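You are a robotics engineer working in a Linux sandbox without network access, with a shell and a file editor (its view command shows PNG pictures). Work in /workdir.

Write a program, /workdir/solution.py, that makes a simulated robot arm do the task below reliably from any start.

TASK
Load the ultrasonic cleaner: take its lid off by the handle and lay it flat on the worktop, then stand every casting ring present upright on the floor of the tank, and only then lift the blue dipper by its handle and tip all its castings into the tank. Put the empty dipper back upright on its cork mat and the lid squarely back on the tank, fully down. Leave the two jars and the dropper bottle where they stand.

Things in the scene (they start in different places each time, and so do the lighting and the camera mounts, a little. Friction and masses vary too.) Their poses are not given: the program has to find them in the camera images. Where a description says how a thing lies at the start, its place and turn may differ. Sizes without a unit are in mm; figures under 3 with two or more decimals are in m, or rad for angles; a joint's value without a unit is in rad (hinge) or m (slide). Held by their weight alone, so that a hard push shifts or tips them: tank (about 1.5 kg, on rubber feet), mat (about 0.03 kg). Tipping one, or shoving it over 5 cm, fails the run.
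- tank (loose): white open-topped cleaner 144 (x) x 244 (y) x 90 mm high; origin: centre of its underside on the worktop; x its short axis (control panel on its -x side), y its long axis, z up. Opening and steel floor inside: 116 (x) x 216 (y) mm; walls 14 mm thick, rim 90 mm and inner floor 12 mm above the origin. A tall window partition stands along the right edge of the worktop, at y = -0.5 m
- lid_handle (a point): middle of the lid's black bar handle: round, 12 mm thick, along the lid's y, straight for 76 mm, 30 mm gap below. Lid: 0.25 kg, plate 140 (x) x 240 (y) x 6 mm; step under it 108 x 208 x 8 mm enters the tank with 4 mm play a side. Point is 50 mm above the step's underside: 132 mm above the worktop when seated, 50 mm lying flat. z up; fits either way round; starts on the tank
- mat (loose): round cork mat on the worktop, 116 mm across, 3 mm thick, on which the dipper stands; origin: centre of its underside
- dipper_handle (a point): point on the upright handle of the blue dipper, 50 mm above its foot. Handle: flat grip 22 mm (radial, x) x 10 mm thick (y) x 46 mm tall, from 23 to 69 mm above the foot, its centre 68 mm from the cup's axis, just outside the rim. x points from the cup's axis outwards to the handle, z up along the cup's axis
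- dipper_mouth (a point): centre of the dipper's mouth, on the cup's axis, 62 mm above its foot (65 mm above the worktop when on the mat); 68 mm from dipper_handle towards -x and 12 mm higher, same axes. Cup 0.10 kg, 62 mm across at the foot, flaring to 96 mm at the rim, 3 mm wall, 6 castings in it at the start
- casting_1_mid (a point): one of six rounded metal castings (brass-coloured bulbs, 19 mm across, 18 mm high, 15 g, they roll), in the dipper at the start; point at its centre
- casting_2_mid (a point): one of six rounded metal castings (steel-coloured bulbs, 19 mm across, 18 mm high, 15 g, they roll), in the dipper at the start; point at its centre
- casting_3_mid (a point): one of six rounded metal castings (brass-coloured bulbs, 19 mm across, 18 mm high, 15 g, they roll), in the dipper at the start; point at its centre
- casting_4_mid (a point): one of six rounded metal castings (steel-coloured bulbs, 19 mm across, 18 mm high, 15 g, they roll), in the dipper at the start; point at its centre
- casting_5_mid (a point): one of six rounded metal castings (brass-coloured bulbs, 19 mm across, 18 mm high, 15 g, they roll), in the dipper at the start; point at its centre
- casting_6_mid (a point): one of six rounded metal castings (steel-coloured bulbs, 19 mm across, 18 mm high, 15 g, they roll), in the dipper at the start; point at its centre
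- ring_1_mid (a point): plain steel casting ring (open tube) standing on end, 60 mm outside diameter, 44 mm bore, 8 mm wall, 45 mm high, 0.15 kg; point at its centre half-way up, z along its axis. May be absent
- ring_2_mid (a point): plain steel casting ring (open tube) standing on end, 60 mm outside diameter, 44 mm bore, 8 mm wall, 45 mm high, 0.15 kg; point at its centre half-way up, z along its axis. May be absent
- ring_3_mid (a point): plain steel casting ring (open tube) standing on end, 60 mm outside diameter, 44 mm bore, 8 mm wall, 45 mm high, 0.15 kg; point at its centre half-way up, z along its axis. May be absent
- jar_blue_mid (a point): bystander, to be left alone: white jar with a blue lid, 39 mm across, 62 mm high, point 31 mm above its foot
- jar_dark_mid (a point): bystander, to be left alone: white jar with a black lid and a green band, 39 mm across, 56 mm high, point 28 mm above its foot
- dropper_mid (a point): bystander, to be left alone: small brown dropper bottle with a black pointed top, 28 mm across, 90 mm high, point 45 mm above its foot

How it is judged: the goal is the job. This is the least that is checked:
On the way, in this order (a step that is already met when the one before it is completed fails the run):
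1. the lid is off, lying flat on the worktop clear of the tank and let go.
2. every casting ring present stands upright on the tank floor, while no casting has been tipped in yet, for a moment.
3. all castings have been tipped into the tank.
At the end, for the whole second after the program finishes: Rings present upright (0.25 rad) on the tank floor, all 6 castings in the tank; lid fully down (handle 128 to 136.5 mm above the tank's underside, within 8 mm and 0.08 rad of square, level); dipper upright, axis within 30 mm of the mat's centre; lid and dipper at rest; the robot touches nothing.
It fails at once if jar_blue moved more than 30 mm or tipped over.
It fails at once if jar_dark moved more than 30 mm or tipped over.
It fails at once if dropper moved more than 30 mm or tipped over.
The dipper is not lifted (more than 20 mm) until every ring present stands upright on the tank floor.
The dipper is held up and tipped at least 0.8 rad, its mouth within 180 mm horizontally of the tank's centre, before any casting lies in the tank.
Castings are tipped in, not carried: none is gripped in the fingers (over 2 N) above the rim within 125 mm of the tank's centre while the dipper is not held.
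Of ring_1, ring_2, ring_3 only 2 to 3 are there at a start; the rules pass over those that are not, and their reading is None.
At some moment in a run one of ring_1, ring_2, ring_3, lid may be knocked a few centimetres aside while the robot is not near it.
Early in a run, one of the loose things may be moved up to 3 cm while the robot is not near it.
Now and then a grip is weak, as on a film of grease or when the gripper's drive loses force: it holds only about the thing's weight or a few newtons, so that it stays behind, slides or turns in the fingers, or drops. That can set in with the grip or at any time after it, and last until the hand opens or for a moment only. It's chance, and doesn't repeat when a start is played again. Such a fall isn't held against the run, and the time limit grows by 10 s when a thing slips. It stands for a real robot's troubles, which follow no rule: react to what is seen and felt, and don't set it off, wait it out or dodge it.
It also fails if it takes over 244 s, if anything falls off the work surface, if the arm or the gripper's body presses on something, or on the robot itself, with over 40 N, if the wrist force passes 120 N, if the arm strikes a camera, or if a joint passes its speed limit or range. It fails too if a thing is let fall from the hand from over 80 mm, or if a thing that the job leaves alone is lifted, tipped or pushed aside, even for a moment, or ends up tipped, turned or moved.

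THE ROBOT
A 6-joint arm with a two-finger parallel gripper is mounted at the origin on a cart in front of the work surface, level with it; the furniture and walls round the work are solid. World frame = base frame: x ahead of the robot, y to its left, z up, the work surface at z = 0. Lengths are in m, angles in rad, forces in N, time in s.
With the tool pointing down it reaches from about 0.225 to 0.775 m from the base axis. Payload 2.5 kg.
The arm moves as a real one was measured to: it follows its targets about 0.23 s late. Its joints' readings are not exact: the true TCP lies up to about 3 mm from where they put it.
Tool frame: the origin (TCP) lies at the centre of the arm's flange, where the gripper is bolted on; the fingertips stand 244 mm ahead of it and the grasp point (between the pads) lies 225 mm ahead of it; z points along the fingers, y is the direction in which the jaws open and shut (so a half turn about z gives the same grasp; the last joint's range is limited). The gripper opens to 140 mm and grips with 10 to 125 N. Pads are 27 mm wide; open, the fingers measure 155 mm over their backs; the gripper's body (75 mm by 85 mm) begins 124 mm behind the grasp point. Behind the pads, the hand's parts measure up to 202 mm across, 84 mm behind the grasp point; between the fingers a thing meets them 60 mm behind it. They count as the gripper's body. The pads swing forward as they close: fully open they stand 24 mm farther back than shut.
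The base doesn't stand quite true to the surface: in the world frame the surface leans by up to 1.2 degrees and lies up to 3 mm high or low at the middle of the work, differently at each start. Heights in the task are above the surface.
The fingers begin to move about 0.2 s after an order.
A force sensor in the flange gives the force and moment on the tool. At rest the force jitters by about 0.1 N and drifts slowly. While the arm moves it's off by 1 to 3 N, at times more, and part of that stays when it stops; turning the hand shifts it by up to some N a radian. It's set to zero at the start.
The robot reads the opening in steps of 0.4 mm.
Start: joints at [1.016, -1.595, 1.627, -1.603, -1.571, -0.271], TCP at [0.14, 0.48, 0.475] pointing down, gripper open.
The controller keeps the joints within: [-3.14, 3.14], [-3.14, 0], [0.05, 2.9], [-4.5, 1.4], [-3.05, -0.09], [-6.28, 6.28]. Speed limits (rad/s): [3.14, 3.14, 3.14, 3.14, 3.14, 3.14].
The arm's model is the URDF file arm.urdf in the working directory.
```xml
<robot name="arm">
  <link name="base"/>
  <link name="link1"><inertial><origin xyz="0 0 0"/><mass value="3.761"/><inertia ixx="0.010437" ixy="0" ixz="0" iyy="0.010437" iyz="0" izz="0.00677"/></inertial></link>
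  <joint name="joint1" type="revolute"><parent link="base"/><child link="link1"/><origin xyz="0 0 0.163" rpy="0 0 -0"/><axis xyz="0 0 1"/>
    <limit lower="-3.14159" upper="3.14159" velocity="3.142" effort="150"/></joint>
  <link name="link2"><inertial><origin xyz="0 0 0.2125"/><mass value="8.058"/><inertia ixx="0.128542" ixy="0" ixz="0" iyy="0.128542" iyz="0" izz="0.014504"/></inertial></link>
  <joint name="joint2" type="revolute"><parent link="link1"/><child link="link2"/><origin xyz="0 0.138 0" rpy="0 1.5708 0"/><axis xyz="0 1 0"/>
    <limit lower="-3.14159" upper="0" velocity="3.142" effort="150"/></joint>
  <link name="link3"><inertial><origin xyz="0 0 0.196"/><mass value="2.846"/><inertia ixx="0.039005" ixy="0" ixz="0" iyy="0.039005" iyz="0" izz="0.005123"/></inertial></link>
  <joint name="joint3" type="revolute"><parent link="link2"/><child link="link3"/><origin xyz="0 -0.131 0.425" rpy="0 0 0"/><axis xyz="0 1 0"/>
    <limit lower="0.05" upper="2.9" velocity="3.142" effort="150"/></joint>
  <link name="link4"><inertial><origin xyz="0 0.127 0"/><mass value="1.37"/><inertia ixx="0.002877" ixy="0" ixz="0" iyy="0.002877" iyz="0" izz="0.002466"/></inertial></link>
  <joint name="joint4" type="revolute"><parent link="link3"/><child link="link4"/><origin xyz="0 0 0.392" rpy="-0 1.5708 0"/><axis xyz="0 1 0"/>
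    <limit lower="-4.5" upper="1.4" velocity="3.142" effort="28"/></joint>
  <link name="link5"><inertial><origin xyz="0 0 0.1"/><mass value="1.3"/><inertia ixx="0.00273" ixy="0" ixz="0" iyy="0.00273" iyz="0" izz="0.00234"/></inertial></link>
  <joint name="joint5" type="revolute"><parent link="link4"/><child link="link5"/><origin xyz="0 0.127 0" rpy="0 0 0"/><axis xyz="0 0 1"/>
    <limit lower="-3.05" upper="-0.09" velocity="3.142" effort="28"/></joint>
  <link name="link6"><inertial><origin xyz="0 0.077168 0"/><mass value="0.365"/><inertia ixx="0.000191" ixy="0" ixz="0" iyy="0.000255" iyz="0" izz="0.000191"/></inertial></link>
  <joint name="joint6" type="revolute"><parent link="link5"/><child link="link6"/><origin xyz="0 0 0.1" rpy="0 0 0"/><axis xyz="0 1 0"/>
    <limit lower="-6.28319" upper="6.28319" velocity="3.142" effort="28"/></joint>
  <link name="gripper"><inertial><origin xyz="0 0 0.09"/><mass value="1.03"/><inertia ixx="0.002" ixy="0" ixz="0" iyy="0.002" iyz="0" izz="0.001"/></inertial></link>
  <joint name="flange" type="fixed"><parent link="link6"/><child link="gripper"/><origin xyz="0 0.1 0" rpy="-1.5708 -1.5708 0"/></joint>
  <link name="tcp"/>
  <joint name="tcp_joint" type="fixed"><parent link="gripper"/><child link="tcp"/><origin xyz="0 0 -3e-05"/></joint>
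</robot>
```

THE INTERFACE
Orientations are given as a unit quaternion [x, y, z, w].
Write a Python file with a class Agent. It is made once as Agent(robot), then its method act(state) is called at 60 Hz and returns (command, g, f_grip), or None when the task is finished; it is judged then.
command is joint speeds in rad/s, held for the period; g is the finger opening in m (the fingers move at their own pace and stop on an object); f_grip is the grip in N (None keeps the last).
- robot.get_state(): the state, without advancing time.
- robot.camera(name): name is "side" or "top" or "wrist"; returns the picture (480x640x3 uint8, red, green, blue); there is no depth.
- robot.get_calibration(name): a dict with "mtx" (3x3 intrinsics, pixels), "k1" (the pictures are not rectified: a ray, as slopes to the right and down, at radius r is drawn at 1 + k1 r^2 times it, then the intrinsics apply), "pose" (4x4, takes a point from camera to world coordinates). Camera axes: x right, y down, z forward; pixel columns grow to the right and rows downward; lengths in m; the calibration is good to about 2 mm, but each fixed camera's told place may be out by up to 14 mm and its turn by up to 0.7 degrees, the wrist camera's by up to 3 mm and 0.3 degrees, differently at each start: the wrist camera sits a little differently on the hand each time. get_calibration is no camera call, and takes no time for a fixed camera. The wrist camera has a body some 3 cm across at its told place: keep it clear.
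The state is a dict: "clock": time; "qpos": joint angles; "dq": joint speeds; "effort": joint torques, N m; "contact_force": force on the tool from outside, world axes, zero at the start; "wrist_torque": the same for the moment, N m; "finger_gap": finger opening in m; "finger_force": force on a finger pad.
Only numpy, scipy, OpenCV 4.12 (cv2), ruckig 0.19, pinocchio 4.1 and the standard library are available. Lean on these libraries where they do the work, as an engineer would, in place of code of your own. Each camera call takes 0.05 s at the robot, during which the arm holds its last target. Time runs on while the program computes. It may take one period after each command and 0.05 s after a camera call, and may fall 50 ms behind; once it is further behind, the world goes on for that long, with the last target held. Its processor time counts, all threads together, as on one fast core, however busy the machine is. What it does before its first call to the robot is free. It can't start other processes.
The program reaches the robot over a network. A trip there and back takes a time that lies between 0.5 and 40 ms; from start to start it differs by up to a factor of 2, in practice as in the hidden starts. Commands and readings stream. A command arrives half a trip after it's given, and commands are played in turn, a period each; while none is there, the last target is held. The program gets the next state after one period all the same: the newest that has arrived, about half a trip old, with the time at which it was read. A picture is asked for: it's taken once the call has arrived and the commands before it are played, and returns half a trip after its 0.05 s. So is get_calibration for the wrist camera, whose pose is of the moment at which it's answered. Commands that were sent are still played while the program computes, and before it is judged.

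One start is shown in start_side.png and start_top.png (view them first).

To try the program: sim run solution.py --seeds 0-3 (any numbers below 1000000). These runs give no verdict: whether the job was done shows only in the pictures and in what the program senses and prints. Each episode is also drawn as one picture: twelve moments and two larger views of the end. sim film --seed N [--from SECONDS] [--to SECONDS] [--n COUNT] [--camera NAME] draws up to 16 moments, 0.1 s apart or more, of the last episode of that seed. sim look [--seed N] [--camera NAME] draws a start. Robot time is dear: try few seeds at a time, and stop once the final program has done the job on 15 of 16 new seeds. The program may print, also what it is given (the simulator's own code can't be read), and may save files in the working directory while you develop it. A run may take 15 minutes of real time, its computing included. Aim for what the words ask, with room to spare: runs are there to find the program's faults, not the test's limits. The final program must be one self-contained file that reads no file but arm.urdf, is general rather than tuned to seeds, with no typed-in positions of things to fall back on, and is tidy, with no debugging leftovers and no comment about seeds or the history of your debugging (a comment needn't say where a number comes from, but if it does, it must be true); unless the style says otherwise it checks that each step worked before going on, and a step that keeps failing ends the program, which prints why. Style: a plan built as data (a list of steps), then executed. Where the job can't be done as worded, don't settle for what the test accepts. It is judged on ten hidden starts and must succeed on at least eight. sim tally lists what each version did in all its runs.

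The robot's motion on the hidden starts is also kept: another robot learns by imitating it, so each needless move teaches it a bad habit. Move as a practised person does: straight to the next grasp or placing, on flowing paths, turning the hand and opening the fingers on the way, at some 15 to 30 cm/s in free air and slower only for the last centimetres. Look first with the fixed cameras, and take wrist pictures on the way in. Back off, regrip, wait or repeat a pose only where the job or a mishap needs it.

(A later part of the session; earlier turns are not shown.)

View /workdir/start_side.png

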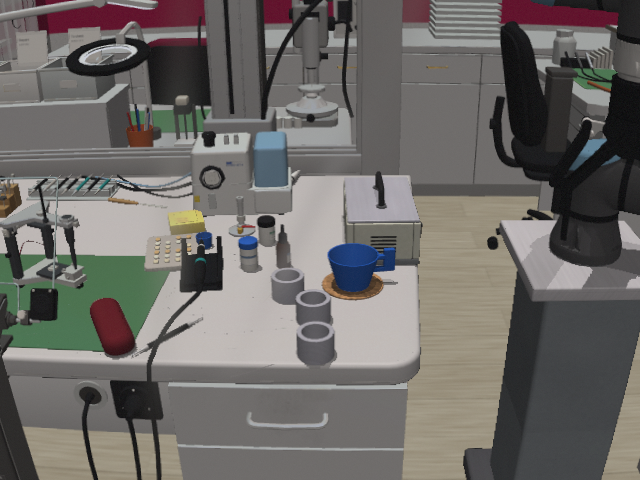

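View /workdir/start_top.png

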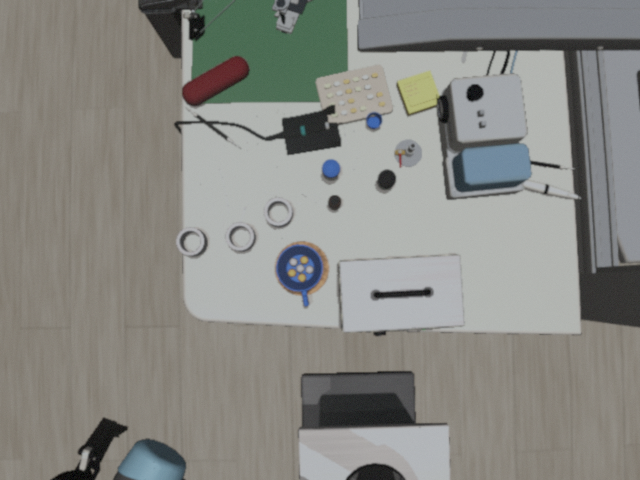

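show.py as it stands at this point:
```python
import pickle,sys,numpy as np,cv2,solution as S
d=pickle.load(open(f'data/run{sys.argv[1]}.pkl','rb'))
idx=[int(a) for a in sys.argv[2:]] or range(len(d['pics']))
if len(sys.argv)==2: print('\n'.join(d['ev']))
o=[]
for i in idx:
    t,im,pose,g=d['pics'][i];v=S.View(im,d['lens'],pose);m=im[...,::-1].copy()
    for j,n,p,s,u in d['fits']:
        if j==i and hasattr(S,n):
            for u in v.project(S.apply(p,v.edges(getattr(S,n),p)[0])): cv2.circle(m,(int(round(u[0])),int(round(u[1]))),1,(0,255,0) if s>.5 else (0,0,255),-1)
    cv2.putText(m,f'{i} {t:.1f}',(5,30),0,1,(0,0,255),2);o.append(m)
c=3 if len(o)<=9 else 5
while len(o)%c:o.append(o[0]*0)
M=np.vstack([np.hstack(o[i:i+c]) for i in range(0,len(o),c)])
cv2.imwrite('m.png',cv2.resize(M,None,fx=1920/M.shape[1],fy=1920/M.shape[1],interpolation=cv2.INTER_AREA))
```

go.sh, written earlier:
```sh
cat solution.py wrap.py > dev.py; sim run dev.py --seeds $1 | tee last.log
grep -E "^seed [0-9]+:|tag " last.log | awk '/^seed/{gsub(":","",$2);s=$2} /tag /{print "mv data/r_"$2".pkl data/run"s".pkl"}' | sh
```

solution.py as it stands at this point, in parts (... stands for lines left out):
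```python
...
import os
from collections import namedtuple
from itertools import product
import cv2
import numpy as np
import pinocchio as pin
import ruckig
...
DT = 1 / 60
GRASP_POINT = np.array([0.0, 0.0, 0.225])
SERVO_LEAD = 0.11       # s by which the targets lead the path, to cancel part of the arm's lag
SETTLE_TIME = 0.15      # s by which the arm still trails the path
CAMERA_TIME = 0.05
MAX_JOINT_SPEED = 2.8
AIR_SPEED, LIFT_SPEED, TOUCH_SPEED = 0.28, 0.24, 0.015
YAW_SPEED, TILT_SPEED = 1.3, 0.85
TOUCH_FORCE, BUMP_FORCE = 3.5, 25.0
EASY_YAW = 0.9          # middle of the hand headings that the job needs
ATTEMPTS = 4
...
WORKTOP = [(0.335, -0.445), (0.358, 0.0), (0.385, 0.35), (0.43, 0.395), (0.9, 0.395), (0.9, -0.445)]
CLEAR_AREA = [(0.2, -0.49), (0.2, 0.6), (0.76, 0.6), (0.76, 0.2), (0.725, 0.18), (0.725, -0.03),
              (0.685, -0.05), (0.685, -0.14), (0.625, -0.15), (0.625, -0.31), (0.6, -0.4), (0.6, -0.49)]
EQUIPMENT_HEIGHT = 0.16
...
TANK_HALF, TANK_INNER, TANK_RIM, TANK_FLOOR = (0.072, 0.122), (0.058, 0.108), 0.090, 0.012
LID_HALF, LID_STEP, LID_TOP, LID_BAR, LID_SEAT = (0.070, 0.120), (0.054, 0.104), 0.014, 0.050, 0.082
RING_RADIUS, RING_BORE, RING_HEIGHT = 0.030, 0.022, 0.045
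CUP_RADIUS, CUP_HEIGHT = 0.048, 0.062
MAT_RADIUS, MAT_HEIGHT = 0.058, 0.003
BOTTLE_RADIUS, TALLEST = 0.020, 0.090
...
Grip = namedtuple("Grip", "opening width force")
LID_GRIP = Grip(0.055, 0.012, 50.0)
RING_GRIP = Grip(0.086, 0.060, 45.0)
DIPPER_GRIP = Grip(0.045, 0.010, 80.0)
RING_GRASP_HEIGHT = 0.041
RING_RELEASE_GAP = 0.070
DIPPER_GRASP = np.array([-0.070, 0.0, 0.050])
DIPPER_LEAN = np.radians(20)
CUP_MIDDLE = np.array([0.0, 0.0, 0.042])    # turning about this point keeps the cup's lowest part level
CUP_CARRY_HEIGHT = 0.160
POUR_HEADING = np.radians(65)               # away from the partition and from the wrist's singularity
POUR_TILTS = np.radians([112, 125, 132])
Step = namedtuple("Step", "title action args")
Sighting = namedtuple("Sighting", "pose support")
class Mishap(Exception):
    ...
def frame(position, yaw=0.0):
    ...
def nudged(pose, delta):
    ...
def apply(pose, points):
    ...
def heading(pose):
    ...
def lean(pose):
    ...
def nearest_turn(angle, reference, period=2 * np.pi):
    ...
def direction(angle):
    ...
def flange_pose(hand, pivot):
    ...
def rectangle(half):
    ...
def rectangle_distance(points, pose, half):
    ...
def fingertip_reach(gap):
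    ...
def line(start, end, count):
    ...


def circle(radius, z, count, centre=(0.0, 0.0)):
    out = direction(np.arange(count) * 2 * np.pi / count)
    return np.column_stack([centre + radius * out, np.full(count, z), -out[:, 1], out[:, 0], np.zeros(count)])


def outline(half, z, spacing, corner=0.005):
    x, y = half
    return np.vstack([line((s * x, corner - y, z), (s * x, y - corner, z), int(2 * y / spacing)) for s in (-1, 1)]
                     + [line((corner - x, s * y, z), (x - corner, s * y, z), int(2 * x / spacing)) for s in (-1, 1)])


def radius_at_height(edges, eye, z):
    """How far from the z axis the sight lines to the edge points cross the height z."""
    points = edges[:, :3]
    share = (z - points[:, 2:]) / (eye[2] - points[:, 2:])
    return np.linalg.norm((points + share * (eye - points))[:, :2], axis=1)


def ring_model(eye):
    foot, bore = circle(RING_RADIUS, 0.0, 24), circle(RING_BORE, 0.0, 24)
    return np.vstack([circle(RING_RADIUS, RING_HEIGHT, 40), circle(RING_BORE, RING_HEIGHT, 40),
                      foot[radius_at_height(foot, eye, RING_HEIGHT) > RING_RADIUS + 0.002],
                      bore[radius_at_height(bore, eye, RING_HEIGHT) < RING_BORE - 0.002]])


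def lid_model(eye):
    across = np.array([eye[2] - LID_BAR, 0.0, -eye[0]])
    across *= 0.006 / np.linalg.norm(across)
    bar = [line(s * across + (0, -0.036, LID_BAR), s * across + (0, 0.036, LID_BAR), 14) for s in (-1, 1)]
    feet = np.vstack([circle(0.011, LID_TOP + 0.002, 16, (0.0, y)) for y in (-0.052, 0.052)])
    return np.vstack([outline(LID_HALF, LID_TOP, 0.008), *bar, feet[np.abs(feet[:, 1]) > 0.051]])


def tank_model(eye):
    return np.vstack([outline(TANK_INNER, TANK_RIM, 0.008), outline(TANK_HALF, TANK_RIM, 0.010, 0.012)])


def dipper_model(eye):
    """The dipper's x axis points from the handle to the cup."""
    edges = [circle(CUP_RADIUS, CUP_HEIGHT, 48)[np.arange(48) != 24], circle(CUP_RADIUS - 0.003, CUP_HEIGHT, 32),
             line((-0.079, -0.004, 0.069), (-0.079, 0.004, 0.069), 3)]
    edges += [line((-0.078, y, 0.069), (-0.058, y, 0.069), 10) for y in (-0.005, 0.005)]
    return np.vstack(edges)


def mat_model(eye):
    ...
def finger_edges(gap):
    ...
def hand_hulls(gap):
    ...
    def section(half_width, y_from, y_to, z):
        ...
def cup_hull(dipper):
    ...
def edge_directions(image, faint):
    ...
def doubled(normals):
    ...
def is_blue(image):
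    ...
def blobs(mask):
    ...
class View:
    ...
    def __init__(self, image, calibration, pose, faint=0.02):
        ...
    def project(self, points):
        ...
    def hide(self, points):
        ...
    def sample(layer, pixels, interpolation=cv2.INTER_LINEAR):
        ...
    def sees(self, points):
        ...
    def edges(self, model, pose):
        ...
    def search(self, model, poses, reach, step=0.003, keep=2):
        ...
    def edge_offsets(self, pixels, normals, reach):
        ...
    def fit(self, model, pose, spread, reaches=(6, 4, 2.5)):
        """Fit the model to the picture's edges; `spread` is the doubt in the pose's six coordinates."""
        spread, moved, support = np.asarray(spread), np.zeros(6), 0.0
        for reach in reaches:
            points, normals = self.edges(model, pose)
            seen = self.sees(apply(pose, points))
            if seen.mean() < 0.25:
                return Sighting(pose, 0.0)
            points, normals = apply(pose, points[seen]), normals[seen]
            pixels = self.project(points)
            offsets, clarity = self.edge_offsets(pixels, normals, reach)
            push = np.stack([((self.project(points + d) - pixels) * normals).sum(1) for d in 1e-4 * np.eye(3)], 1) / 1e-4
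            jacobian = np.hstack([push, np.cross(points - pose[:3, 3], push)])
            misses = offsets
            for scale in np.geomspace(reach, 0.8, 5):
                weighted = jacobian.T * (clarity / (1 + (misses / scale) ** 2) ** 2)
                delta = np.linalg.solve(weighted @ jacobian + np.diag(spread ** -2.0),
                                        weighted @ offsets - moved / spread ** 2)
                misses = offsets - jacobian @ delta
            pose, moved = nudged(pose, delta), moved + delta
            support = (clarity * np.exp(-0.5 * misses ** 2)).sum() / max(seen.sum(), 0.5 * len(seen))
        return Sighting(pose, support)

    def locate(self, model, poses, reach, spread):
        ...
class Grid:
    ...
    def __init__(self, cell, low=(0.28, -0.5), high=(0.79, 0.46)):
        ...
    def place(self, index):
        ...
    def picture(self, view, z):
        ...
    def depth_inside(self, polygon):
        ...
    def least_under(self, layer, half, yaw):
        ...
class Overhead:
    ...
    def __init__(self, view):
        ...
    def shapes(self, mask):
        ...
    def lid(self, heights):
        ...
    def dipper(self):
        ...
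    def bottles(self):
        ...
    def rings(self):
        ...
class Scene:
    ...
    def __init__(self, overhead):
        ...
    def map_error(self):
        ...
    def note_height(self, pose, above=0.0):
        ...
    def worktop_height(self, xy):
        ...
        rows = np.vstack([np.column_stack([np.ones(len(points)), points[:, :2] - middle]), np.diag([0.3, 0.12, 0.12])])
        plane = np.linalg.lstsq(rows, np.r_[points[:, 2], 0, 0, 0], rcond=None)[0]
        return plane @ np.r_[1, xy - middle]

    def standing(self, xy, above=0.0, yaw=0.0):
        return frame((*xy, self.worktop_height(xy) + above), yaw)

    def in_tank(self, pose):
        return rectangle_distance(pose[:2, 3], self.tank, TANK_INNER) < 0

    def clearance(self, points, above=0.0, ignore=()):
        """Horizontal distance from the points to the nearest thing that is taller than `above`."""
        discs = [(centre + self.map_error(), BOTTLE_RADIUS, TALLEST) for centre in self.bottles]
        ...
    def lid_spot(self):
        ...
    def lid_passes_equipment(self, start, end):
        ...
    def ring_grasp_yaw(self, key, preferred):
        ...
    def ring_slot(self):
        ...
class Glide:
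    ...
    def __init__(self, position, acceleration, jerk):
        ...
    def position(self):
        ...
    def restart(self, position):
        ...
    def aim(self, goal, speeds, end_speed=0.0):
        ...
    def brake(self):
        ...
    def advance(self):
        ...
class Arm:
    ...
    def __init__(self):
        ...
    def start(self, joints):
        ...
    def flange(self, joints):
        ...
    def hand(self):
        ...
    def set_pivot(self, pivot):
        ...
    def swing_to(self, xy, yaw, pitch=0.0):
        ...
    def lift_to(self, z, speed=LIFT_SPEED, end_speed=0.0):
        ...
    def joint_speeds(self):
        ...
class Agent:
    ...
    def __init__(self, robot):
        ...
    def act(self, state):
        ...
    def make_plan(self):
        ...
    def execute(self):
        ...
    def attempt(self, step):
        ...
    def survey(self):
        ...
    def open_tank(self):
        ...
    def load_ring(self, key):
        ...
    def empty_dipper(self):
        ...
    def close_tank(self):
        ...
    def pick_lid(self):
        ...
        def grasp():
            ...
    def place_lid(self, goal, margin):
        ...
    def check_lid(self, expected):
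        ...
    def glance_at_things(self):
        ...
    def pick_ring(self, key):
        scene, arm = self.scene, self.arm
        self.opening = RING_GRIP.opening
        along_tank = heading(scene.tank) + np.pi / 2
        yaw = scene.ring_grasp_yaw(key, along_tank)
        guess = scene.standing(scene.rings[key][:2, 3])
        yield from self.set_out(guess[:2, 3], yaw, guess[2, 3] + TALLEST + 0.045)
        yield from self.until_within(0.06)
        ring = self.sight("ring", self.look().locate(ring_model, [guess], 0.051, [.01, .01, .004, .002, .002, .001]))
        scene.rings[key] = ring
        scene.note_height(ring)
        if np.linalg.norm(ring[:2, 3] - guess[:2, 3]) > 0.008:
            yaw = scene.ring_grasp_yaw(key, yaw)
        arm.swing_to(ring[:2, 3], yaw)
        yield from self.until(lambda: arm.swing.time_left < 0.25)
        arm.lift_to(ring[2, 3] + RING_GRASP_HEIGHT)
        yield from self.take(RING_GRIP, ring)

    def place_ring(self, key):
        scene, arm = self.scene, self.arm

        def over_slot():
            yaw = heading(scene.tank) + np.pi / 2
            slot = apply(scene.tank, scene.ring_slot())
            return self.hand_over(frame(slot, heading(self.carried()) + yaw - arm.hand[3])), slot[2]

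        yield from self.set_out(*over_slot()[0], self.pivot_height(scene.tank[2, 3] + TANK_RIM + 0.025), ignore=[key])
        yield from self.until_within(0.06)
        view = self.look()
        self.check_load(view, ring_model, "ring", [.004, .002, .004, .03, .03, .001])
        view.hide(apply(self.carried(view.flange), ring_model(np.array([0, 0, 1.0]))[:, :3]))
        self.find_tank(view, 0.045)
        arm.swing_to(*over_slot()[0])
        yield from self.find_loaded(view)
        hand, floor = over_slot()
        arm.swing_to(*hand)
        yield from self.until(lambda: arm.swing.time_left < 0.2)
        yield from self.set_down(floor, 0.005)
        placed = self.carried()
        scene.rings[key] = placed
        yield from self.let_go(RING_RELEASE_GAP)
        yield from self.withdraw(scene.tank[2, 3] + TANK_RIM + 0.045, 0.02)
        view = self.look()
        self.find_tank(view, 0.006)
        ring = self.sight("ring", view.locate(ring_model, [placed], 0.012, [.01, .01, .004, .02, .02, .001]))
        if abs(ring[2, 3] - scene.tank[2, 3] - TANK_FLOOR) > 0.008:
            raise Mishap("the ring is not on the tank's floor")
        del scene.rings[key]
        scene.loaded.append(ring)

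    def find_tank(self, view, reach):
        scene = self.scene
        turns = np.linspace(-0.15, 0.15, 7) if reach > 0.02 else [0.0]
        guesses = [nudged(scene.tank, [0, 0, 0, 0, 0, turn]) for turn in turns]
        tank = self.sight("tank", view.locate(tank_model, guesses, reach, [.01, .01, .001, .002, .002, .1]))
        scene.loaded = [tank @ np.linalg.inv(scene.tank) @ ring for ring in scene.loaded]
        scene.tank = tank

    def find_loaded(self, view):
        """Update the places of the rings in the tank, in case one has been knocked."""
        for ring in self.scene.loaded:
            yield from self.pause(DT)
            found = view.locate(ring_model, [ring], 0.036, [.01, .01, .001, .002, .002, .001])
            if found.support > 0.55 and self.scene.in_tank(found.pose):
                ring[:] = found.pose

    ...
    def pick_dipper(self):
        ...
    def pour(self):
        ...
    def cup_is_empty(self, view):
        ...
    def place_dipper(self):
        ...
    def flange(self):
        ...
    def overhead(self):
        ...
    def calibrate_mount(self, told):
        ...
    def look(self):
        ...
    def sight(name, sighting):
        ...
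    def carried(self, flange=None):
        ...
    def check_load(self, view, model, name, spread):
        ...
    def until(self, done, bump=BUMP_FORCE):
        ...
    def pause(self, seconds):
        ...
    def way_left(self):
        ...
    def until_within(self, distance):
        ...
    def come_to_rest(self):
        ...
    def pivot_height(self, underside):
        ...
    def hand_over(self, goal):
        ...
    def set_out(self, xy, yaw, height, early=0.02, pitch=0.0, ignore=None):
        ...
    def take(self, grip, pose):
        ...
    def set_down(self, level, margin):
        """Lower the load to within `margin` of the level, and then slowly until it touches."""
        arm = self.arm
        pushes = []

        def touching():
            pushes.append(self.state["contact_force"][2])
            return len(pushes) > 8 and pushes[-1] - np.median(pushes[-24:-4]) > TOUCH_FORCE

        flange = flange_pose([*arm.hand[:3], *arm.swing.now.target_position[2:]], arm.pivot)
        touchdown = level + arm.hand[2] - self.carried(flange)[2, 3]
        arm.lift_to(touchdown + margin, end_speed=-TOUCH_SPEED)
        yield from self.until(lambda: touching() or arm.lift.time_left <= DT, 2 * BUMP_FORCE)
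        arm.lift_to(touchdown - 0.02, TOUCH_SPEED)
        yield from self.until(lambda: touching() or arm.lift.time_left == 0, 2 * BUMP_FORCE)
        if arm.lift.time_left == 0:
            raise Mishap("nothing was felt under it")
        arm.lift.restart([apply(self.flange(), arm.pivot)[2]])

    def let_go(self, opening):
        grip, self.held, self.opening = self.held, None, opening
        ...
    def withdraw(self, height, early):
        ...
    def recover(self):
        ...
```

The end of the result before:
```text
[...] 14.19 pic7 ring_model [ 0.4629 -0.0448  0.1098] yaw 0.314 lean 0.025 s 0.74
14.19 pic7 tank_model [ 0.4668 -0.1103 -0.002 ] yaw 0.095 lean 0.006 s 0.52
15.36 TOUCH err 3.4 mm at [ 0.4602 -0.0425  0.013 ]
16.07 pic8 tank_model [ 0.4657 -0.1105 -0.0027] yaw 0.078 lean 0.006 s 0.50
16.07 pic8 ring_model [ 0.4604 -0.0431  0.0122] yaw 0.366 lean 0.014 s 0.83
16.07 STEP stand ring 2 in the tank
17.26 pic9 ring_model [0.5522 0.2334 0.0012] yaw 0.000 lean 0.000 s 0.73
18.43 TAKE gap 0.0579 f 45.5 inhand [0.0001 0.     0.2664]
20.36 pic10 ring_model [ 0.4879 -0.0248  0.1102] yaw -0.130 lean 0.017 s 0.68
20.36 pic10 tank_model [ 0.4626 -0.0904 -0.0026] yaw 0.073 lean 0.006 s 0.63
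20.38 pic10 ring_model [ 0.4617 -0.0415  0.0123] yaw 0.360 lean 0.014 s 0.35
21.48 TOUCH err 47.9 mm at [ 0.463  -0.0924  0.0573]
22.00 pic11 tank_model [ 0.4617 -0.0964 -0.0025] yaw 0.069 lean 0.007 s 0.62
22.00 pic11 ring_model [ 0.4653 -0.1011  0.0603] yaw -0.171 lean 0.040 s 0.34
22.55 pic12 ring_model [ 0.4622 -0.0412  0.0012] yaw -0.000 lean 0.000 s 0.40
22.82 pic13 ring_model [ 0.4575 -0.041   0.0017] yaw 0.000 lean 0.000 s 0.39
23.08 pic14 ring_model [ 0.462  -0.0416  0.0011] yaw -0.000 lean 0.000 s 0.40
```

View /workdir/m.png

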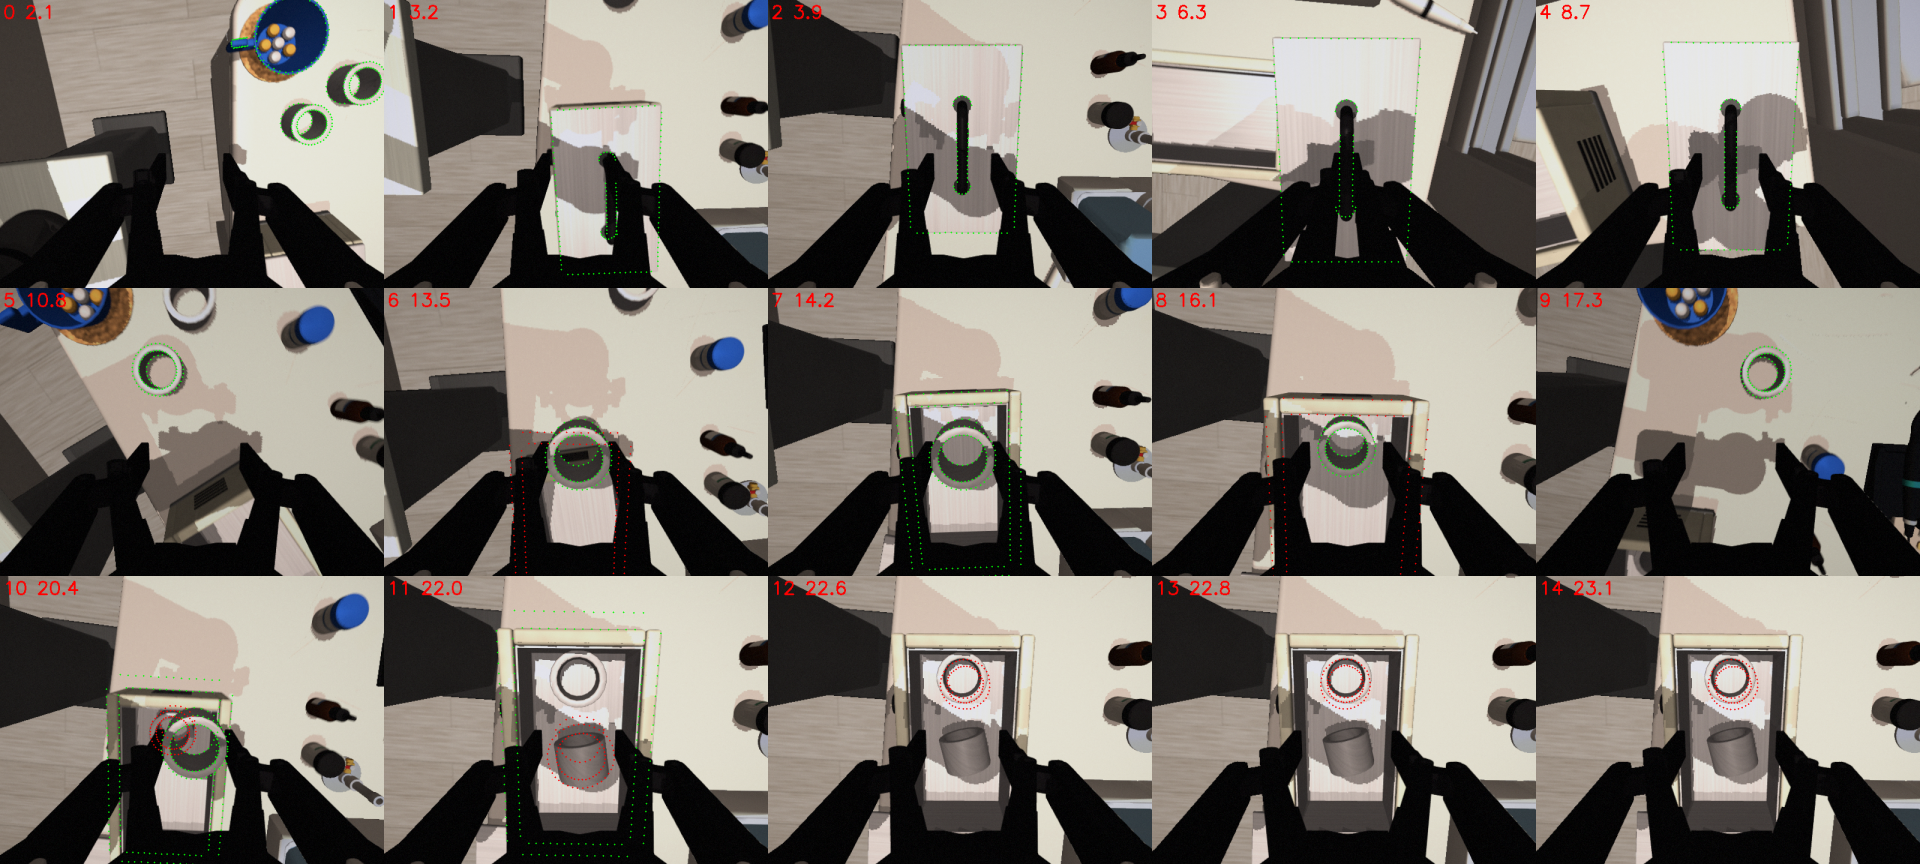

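```bash
cd /workdir; python - <<'E'
import pickle,numpy as np,cv2,solution as S
d=pickle.load(open('data/run8.pkl','rb'));o=[]
T=S.frame((.4646,-.1113,-.0017),.078)
for i in (12,8):
    t,im,pose,g=d['pics'][i];v=S.View(im,d['lens'],pose);m=cv2.resize(im[60:420,160:480,::-1],None,fx=3,fy=3,interpolation=cv2.INTER_CUBIC)
    for u in v.project(S.apply(T,np.vstack([S.tank_model(0),S.outline(S.TANK_INNER,.012,.01)])[:,:3])): cv2.circle(m,(int((u[0]-160)*3+1),int((u[1]-60)*3+1)),1,(0,0,255),-1)
    o.append(m)
cv2.imwrite('m.png',np.hstack(o))
E
```

View /workdir/m.png

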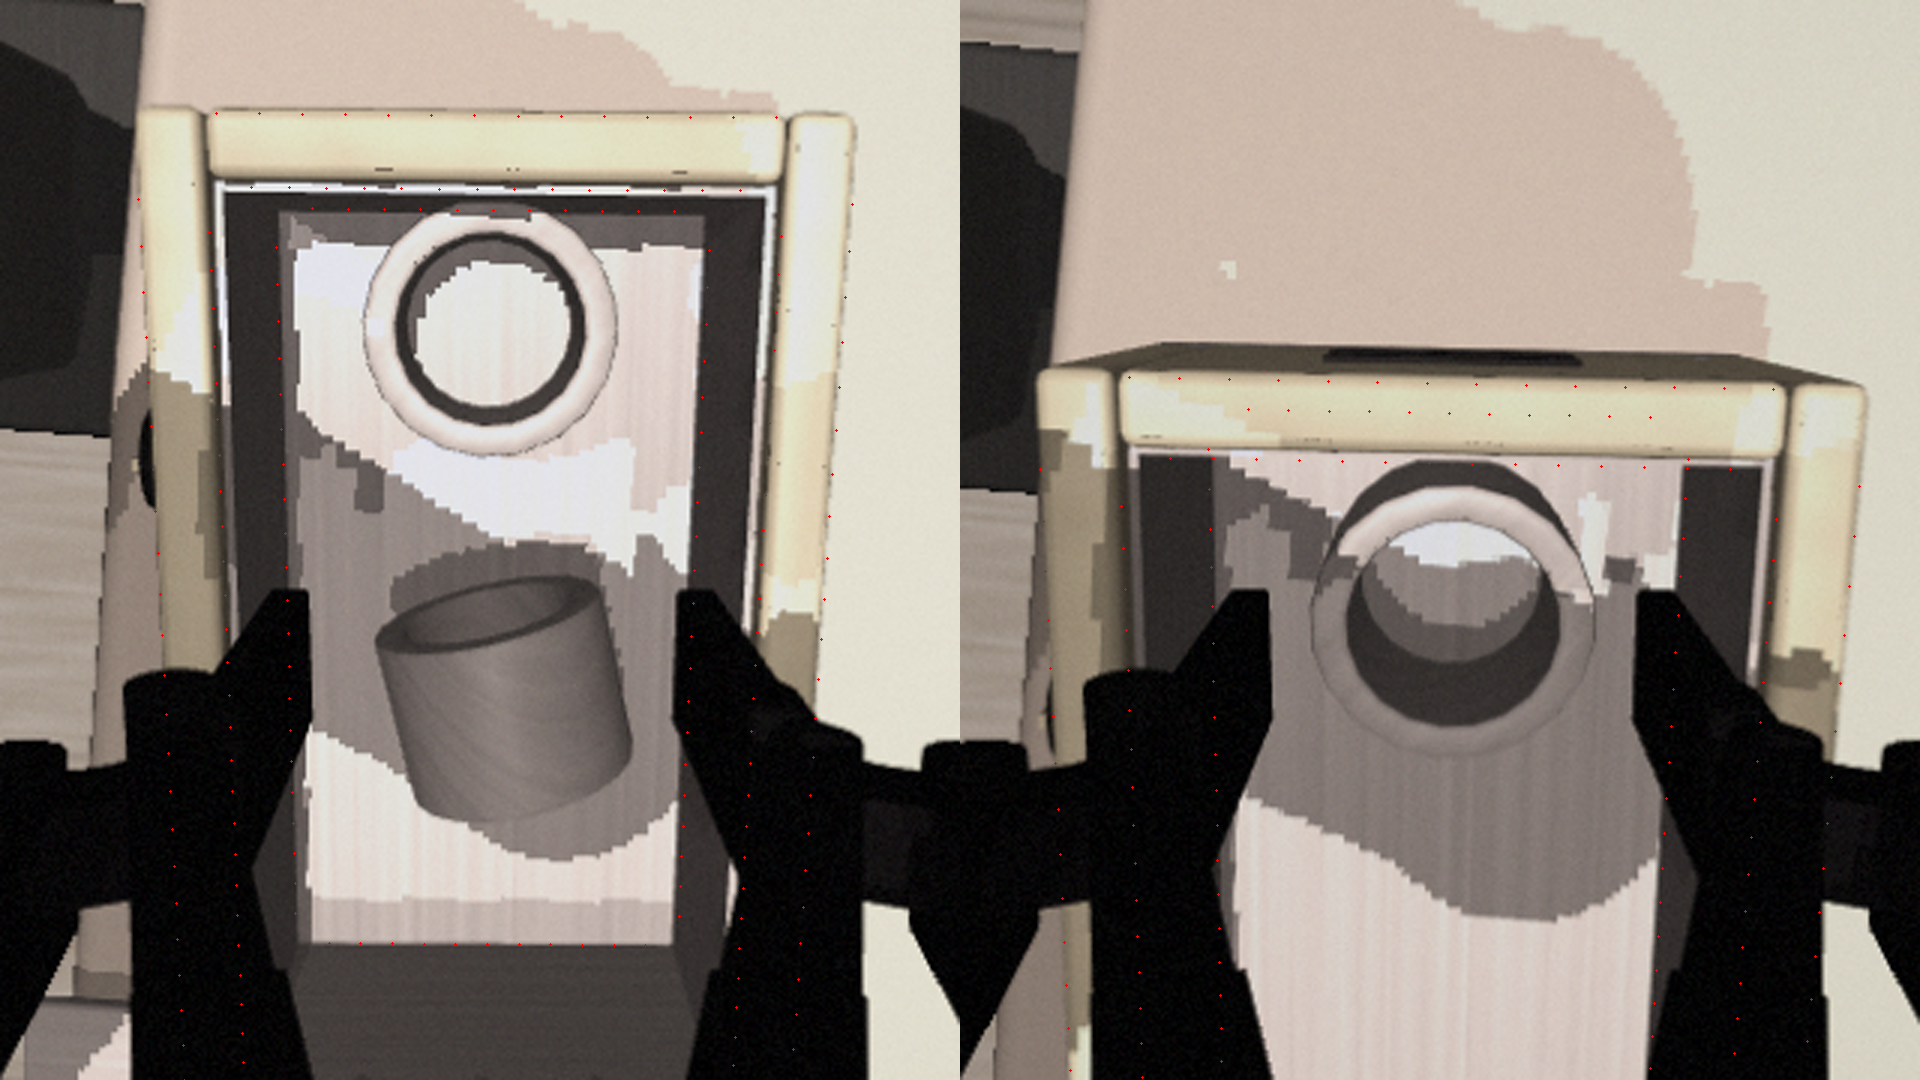

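```bash
cd /workdir; cat > ed.py <<'E'
s=open('solution.py').read()
def rep(a,b):
    global s
    assert s.count(a)==1,(s.count(a),a)
    s=s.replace(a,b)
def between(a,b,new):
    global s
    i=s.index(a);j=s.index(b,i);s=s[:i]+new+s[j:]
def save(): open('solution.py','w').write(s)
E
python - <<'E'
from ed import *
between("def outline(","def ring_model",'''def outline(half, z, count, corner=0.005):
    """A rectangle with `count` points on each side, short of its corners."""
    x, y = half
    return np.vstack([line((s * x, corner - y, z), (s * x, y - corner, z), count) for s in (-1, 1)]
                     + [line((corner - x, s * y, z), (x - corner, s * y, z), count) for s in (-1, 1)])


def crossing(edges, eye, z):
    """Where the sight lines to the edge points cross the height z."""
    points = edges[:, :3]
    return (points + (z - points[:, 2:]) / (eye[2] - points[:, 2:]) * (eye - points))[:, :2]


''')
rep("foot[radius_at_height(foot, eye, RING_HEIGHT) >","foot[np.hypot(*crossing(foot, eye, RING_HEIGHT).T) >")
rep("bore[radius_at_height(bore, eye, RING_HEIGHT) <","bore[np.hypot(*crossing(bore, eye, RING_HEIGHT).T) <")
rep("outline(LID_HALF, LID_TOP, 0.008)","outline(LID_HALF, LID_TOP, 22)")
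between("def tank_model","def dipper_model",'''def tank_model(eye):
    floor = outline(TANK_INNER, TANK_FLOOR, 22)
    return np.vstack([outline(TANK_INNER, TANK_RIM, 16), outline(TANK_HALF, TANK_RIM, 16),
                      floor[(np.abs(crossing(floor, eye, TANK_RIM)) < np.subtract(TANK_INNER, 0.002)).all(1)]])


''')
rep("seen.mean() < 0.25","seen.mean() < 0.15")
rep("0.5 * len(seen))","0.35 * len(seen))")
between("    def find_tank(","    def find_loaded",'''    def find_tank(self, view):
        """The tank's pose: near where it was, unless another place matches clearly better."""
        scene, spread = self.scene, [.005, .005, .001, .002, .002, .03]
        tank = view.fit(tank_model, scene.tank, spread, (4, 2.5))
        if tank.support < 0.7:
            guesses = [nudged(scene.tank, [0, 0, 0, 0, 0, turn]) for turn in np.linspace(-0.15, 0.15, 7)]
            moved = view.locate(tank_model, guesses, 0.039, spread)
            tank = moved if moved.support > tank.support + 0.1 else tank
        return self.sight("tank", tank)

''')
rep('''        yield from self.until_within(0.06)
        view = self.look()
        self.check_load(view, ring_model''','''        yield from self.until_within(0.025)
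        view = self.look()
        self.check_load(view, ring_model''')
rep('''        self.find_tank(view, 0.045)
''','''        tank = self.find_tank(view)
        if np.abs(apply(tank, (0, 0.1, 0)) - apply(scene.tank, (0, 0.1, 0))).max() > 0.005:
            scene.move_tank(tank)
''')
rep("self.find_tank(view, 0.006)","scene.move_tank(self.find_tank(view))")
rep('''    def in_tank(self''','''    def move_tank(self, tank):
        self.loaded = [tank @ np.linalg.inv(self.tank) @ ring for ring in self.loaded]
        self.tank = tank

    def in_tank(self''')
rep("0.051, [.01, .01, .004, .002, .002, .001]))","0.051, [.01, .01, .001, .002, .002, .001]))")
rep('''        arm.lift.restart([apply(self.flange(), arm.pivot)[2]])
''','''        arm.lift.restart([apply(self.flange(), arm.pivot)[2]])
        if self.carried()[2, 3] > level + 0.014:
            raise Mishap("it met something on the way down")
''')
save()
E
python - <<'E'
import pickle,numpy as np,cv2,solution as S
d=pickle.load(open('data/run8.pkl','rb'));o=[]
T=S.frame((.4646,-.1113,-.0017),.078)
for i,n,p,s,u in d['fits']:
  if n=='tank_model':
    t,im,pose,g=d['pics'][i];v=S.View(im,d['lens'],pose);v.usable=u
    f=v.fit(S.tank_model,T,[.005,.005,.001,.002,.002,.03],(4,2.5));print(i,f.pose[:3,3].round(4),S.heading(f.pose).round(3),round(f.support,2),[round(v.fit(S.tank_model,S.nudged(T,[dx,dy,0,0,0,0]),[.005,.005,.001,.002,.002,.03],(4,2.5)).support,2) for dx,dy in((0,.014),(0,-.014),(0,.025),(.014,0),(.02,.02))], v.locate(S.tank_model,[T],.039,[.005,.005,.001,.002,.002,.03]).pose[:2,3].round(4))
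E
sh go.sh 8-8; python show.py 8
```

View /workdir/m.png

```text
6 [ 0.4646 -0.1113 -0.0017] 0.078 0.0 [0.0, 0.0, 0.0, 0.0, 0.0] [ 0.4646 -0.0753]
7 [ 0.4654 -0.1111 -0.001 ] 0.081 0.79 [np.float64(0.59), np.float64(0.53), np.float64(0.31), np.float64(0.68), np.float64(0.23)] [ 0.4655 -0.1111]
8 [ 0.4635 -0.1101 -0.0027] 0.076 0.69 [np.float64(0.52), np.float64(0.44), np.float64(0.39), np.float64(0.26), np.float64(0.27)] [ 0.4623 -0.0963]
10 [ 0.4637 -0.1114 -0.0009] 0.066 0.73 [np.float64(0.56), np.float64(0.55), np.float64(0.32), np.float64(0.62), np.float64(0.26)] [ 0.4637 -0.1114]
11 [ 0.4648 -0.1118 -0.0025] 0.076 0.71 [np.float64(0.5), np.float64(0.55), np.float64(0.46), np.float64(0.56), np.float64(0.28)] [ 0.4649 -0.1118]
seed 8: ran (18.28 s, 0.8 s of it while the program computed)
  peaks (forces smoothed over 0.04 s; joint_speed as a share of its limit): {'wrist_N': 56.35, 'joint_speed': 0.34}
  printed:
    14.8 s, stand ring 1 in the tank: the hand bumped into something
    15.9 s, stand ring 1 in the tank: the ring is not where it was expected
    16.3 s, stand ring 1 in the tank: the ring is not where it was expected
    16.6 s, stand ring 1 in the tank: the ring is not where it was expected
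    Stopped: could not stand ring 1 in the tank in 4 attempts.
    tag 640a8f
seed 8 drawn, picture: /workdir/pics/film_30_8.png
1 run
0.00 STEP survey the worktop
0.57 STEP lay the lid on the worktop
2.19 pic0 dipper_model [ 0.4437  0.305  -0.0004] yaw 0.040 lean 0.000 s 0.89
2.29 pic0 ring_model [ 0.5558  0.233  -0.0033] yaw -0.000 lean 0.000 s 0.78
2.33 pic0 ring_model [ 0.4811  0.1808 -0.003 ] yaw 0.000 lean 0.000 s 0.73
3.23 pic1 lid_model [ 0.466  -0.1127  0.0802] yaw 0.078 lean 0.006 s 0.85
3.92 pic2 lid_model [ 0.4646 -0.1112  0.0802] yaw 0.079 lean 0.010 s 0.90
4.55 TAKE gap 0.0092 f 50.8 inhand [-0.0004  0.      0.2749]
6.39 pic3 lid_model [ 0.4498 -0.3054  0.1133] yaw -1.424 lean 0.018 s 0.89
8.14 TOUCH err -0.7 mm at [ 0.445  -0.36   -0.0016]
8.79 pic4 lid_model [ 0.4448 -0.3603 -0.0015] yaw -1.748 lean 0.012 s 0.91
8.79 STEP stand ring 1 in the tank
10.96 pic5 ring_model [ 0.4779  0.1817 -0.0018] yaw -0.000 lean 0.000 s 0.67
12.14 TAKE gap 0.0575 f 44.3 inhand [-0.      0.      0.2663]
13.78 pic6 ring_model [0.4662 0.0067 0.1128] yaw 0.247 lean 0.008 s 0.74
13.78 pic6 tank_model [ 0.466  -0.1127 -0.0018] yaw 0.078 lean 0.006 s 0.00
13.78 pic6 tank_model [ 0.4637 -0.0822 -0.0005] yaw 0.082 lean 0.007 s 0.60
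15.87 pic7 ring_model [ 0.4576 -0.0146  0.076 ] yaw 0.331 lean 0.010 s 0.32
16.33 pic8 ring_model [ 0.4598 -0.0154  0.1133] yaw 0.331 lean 0.043 s 0.29
16.60 pic9 ring_model [ 0.4574 -0.0147  0.1137] yaw 0.332 lean 0.009 s 0.30
```

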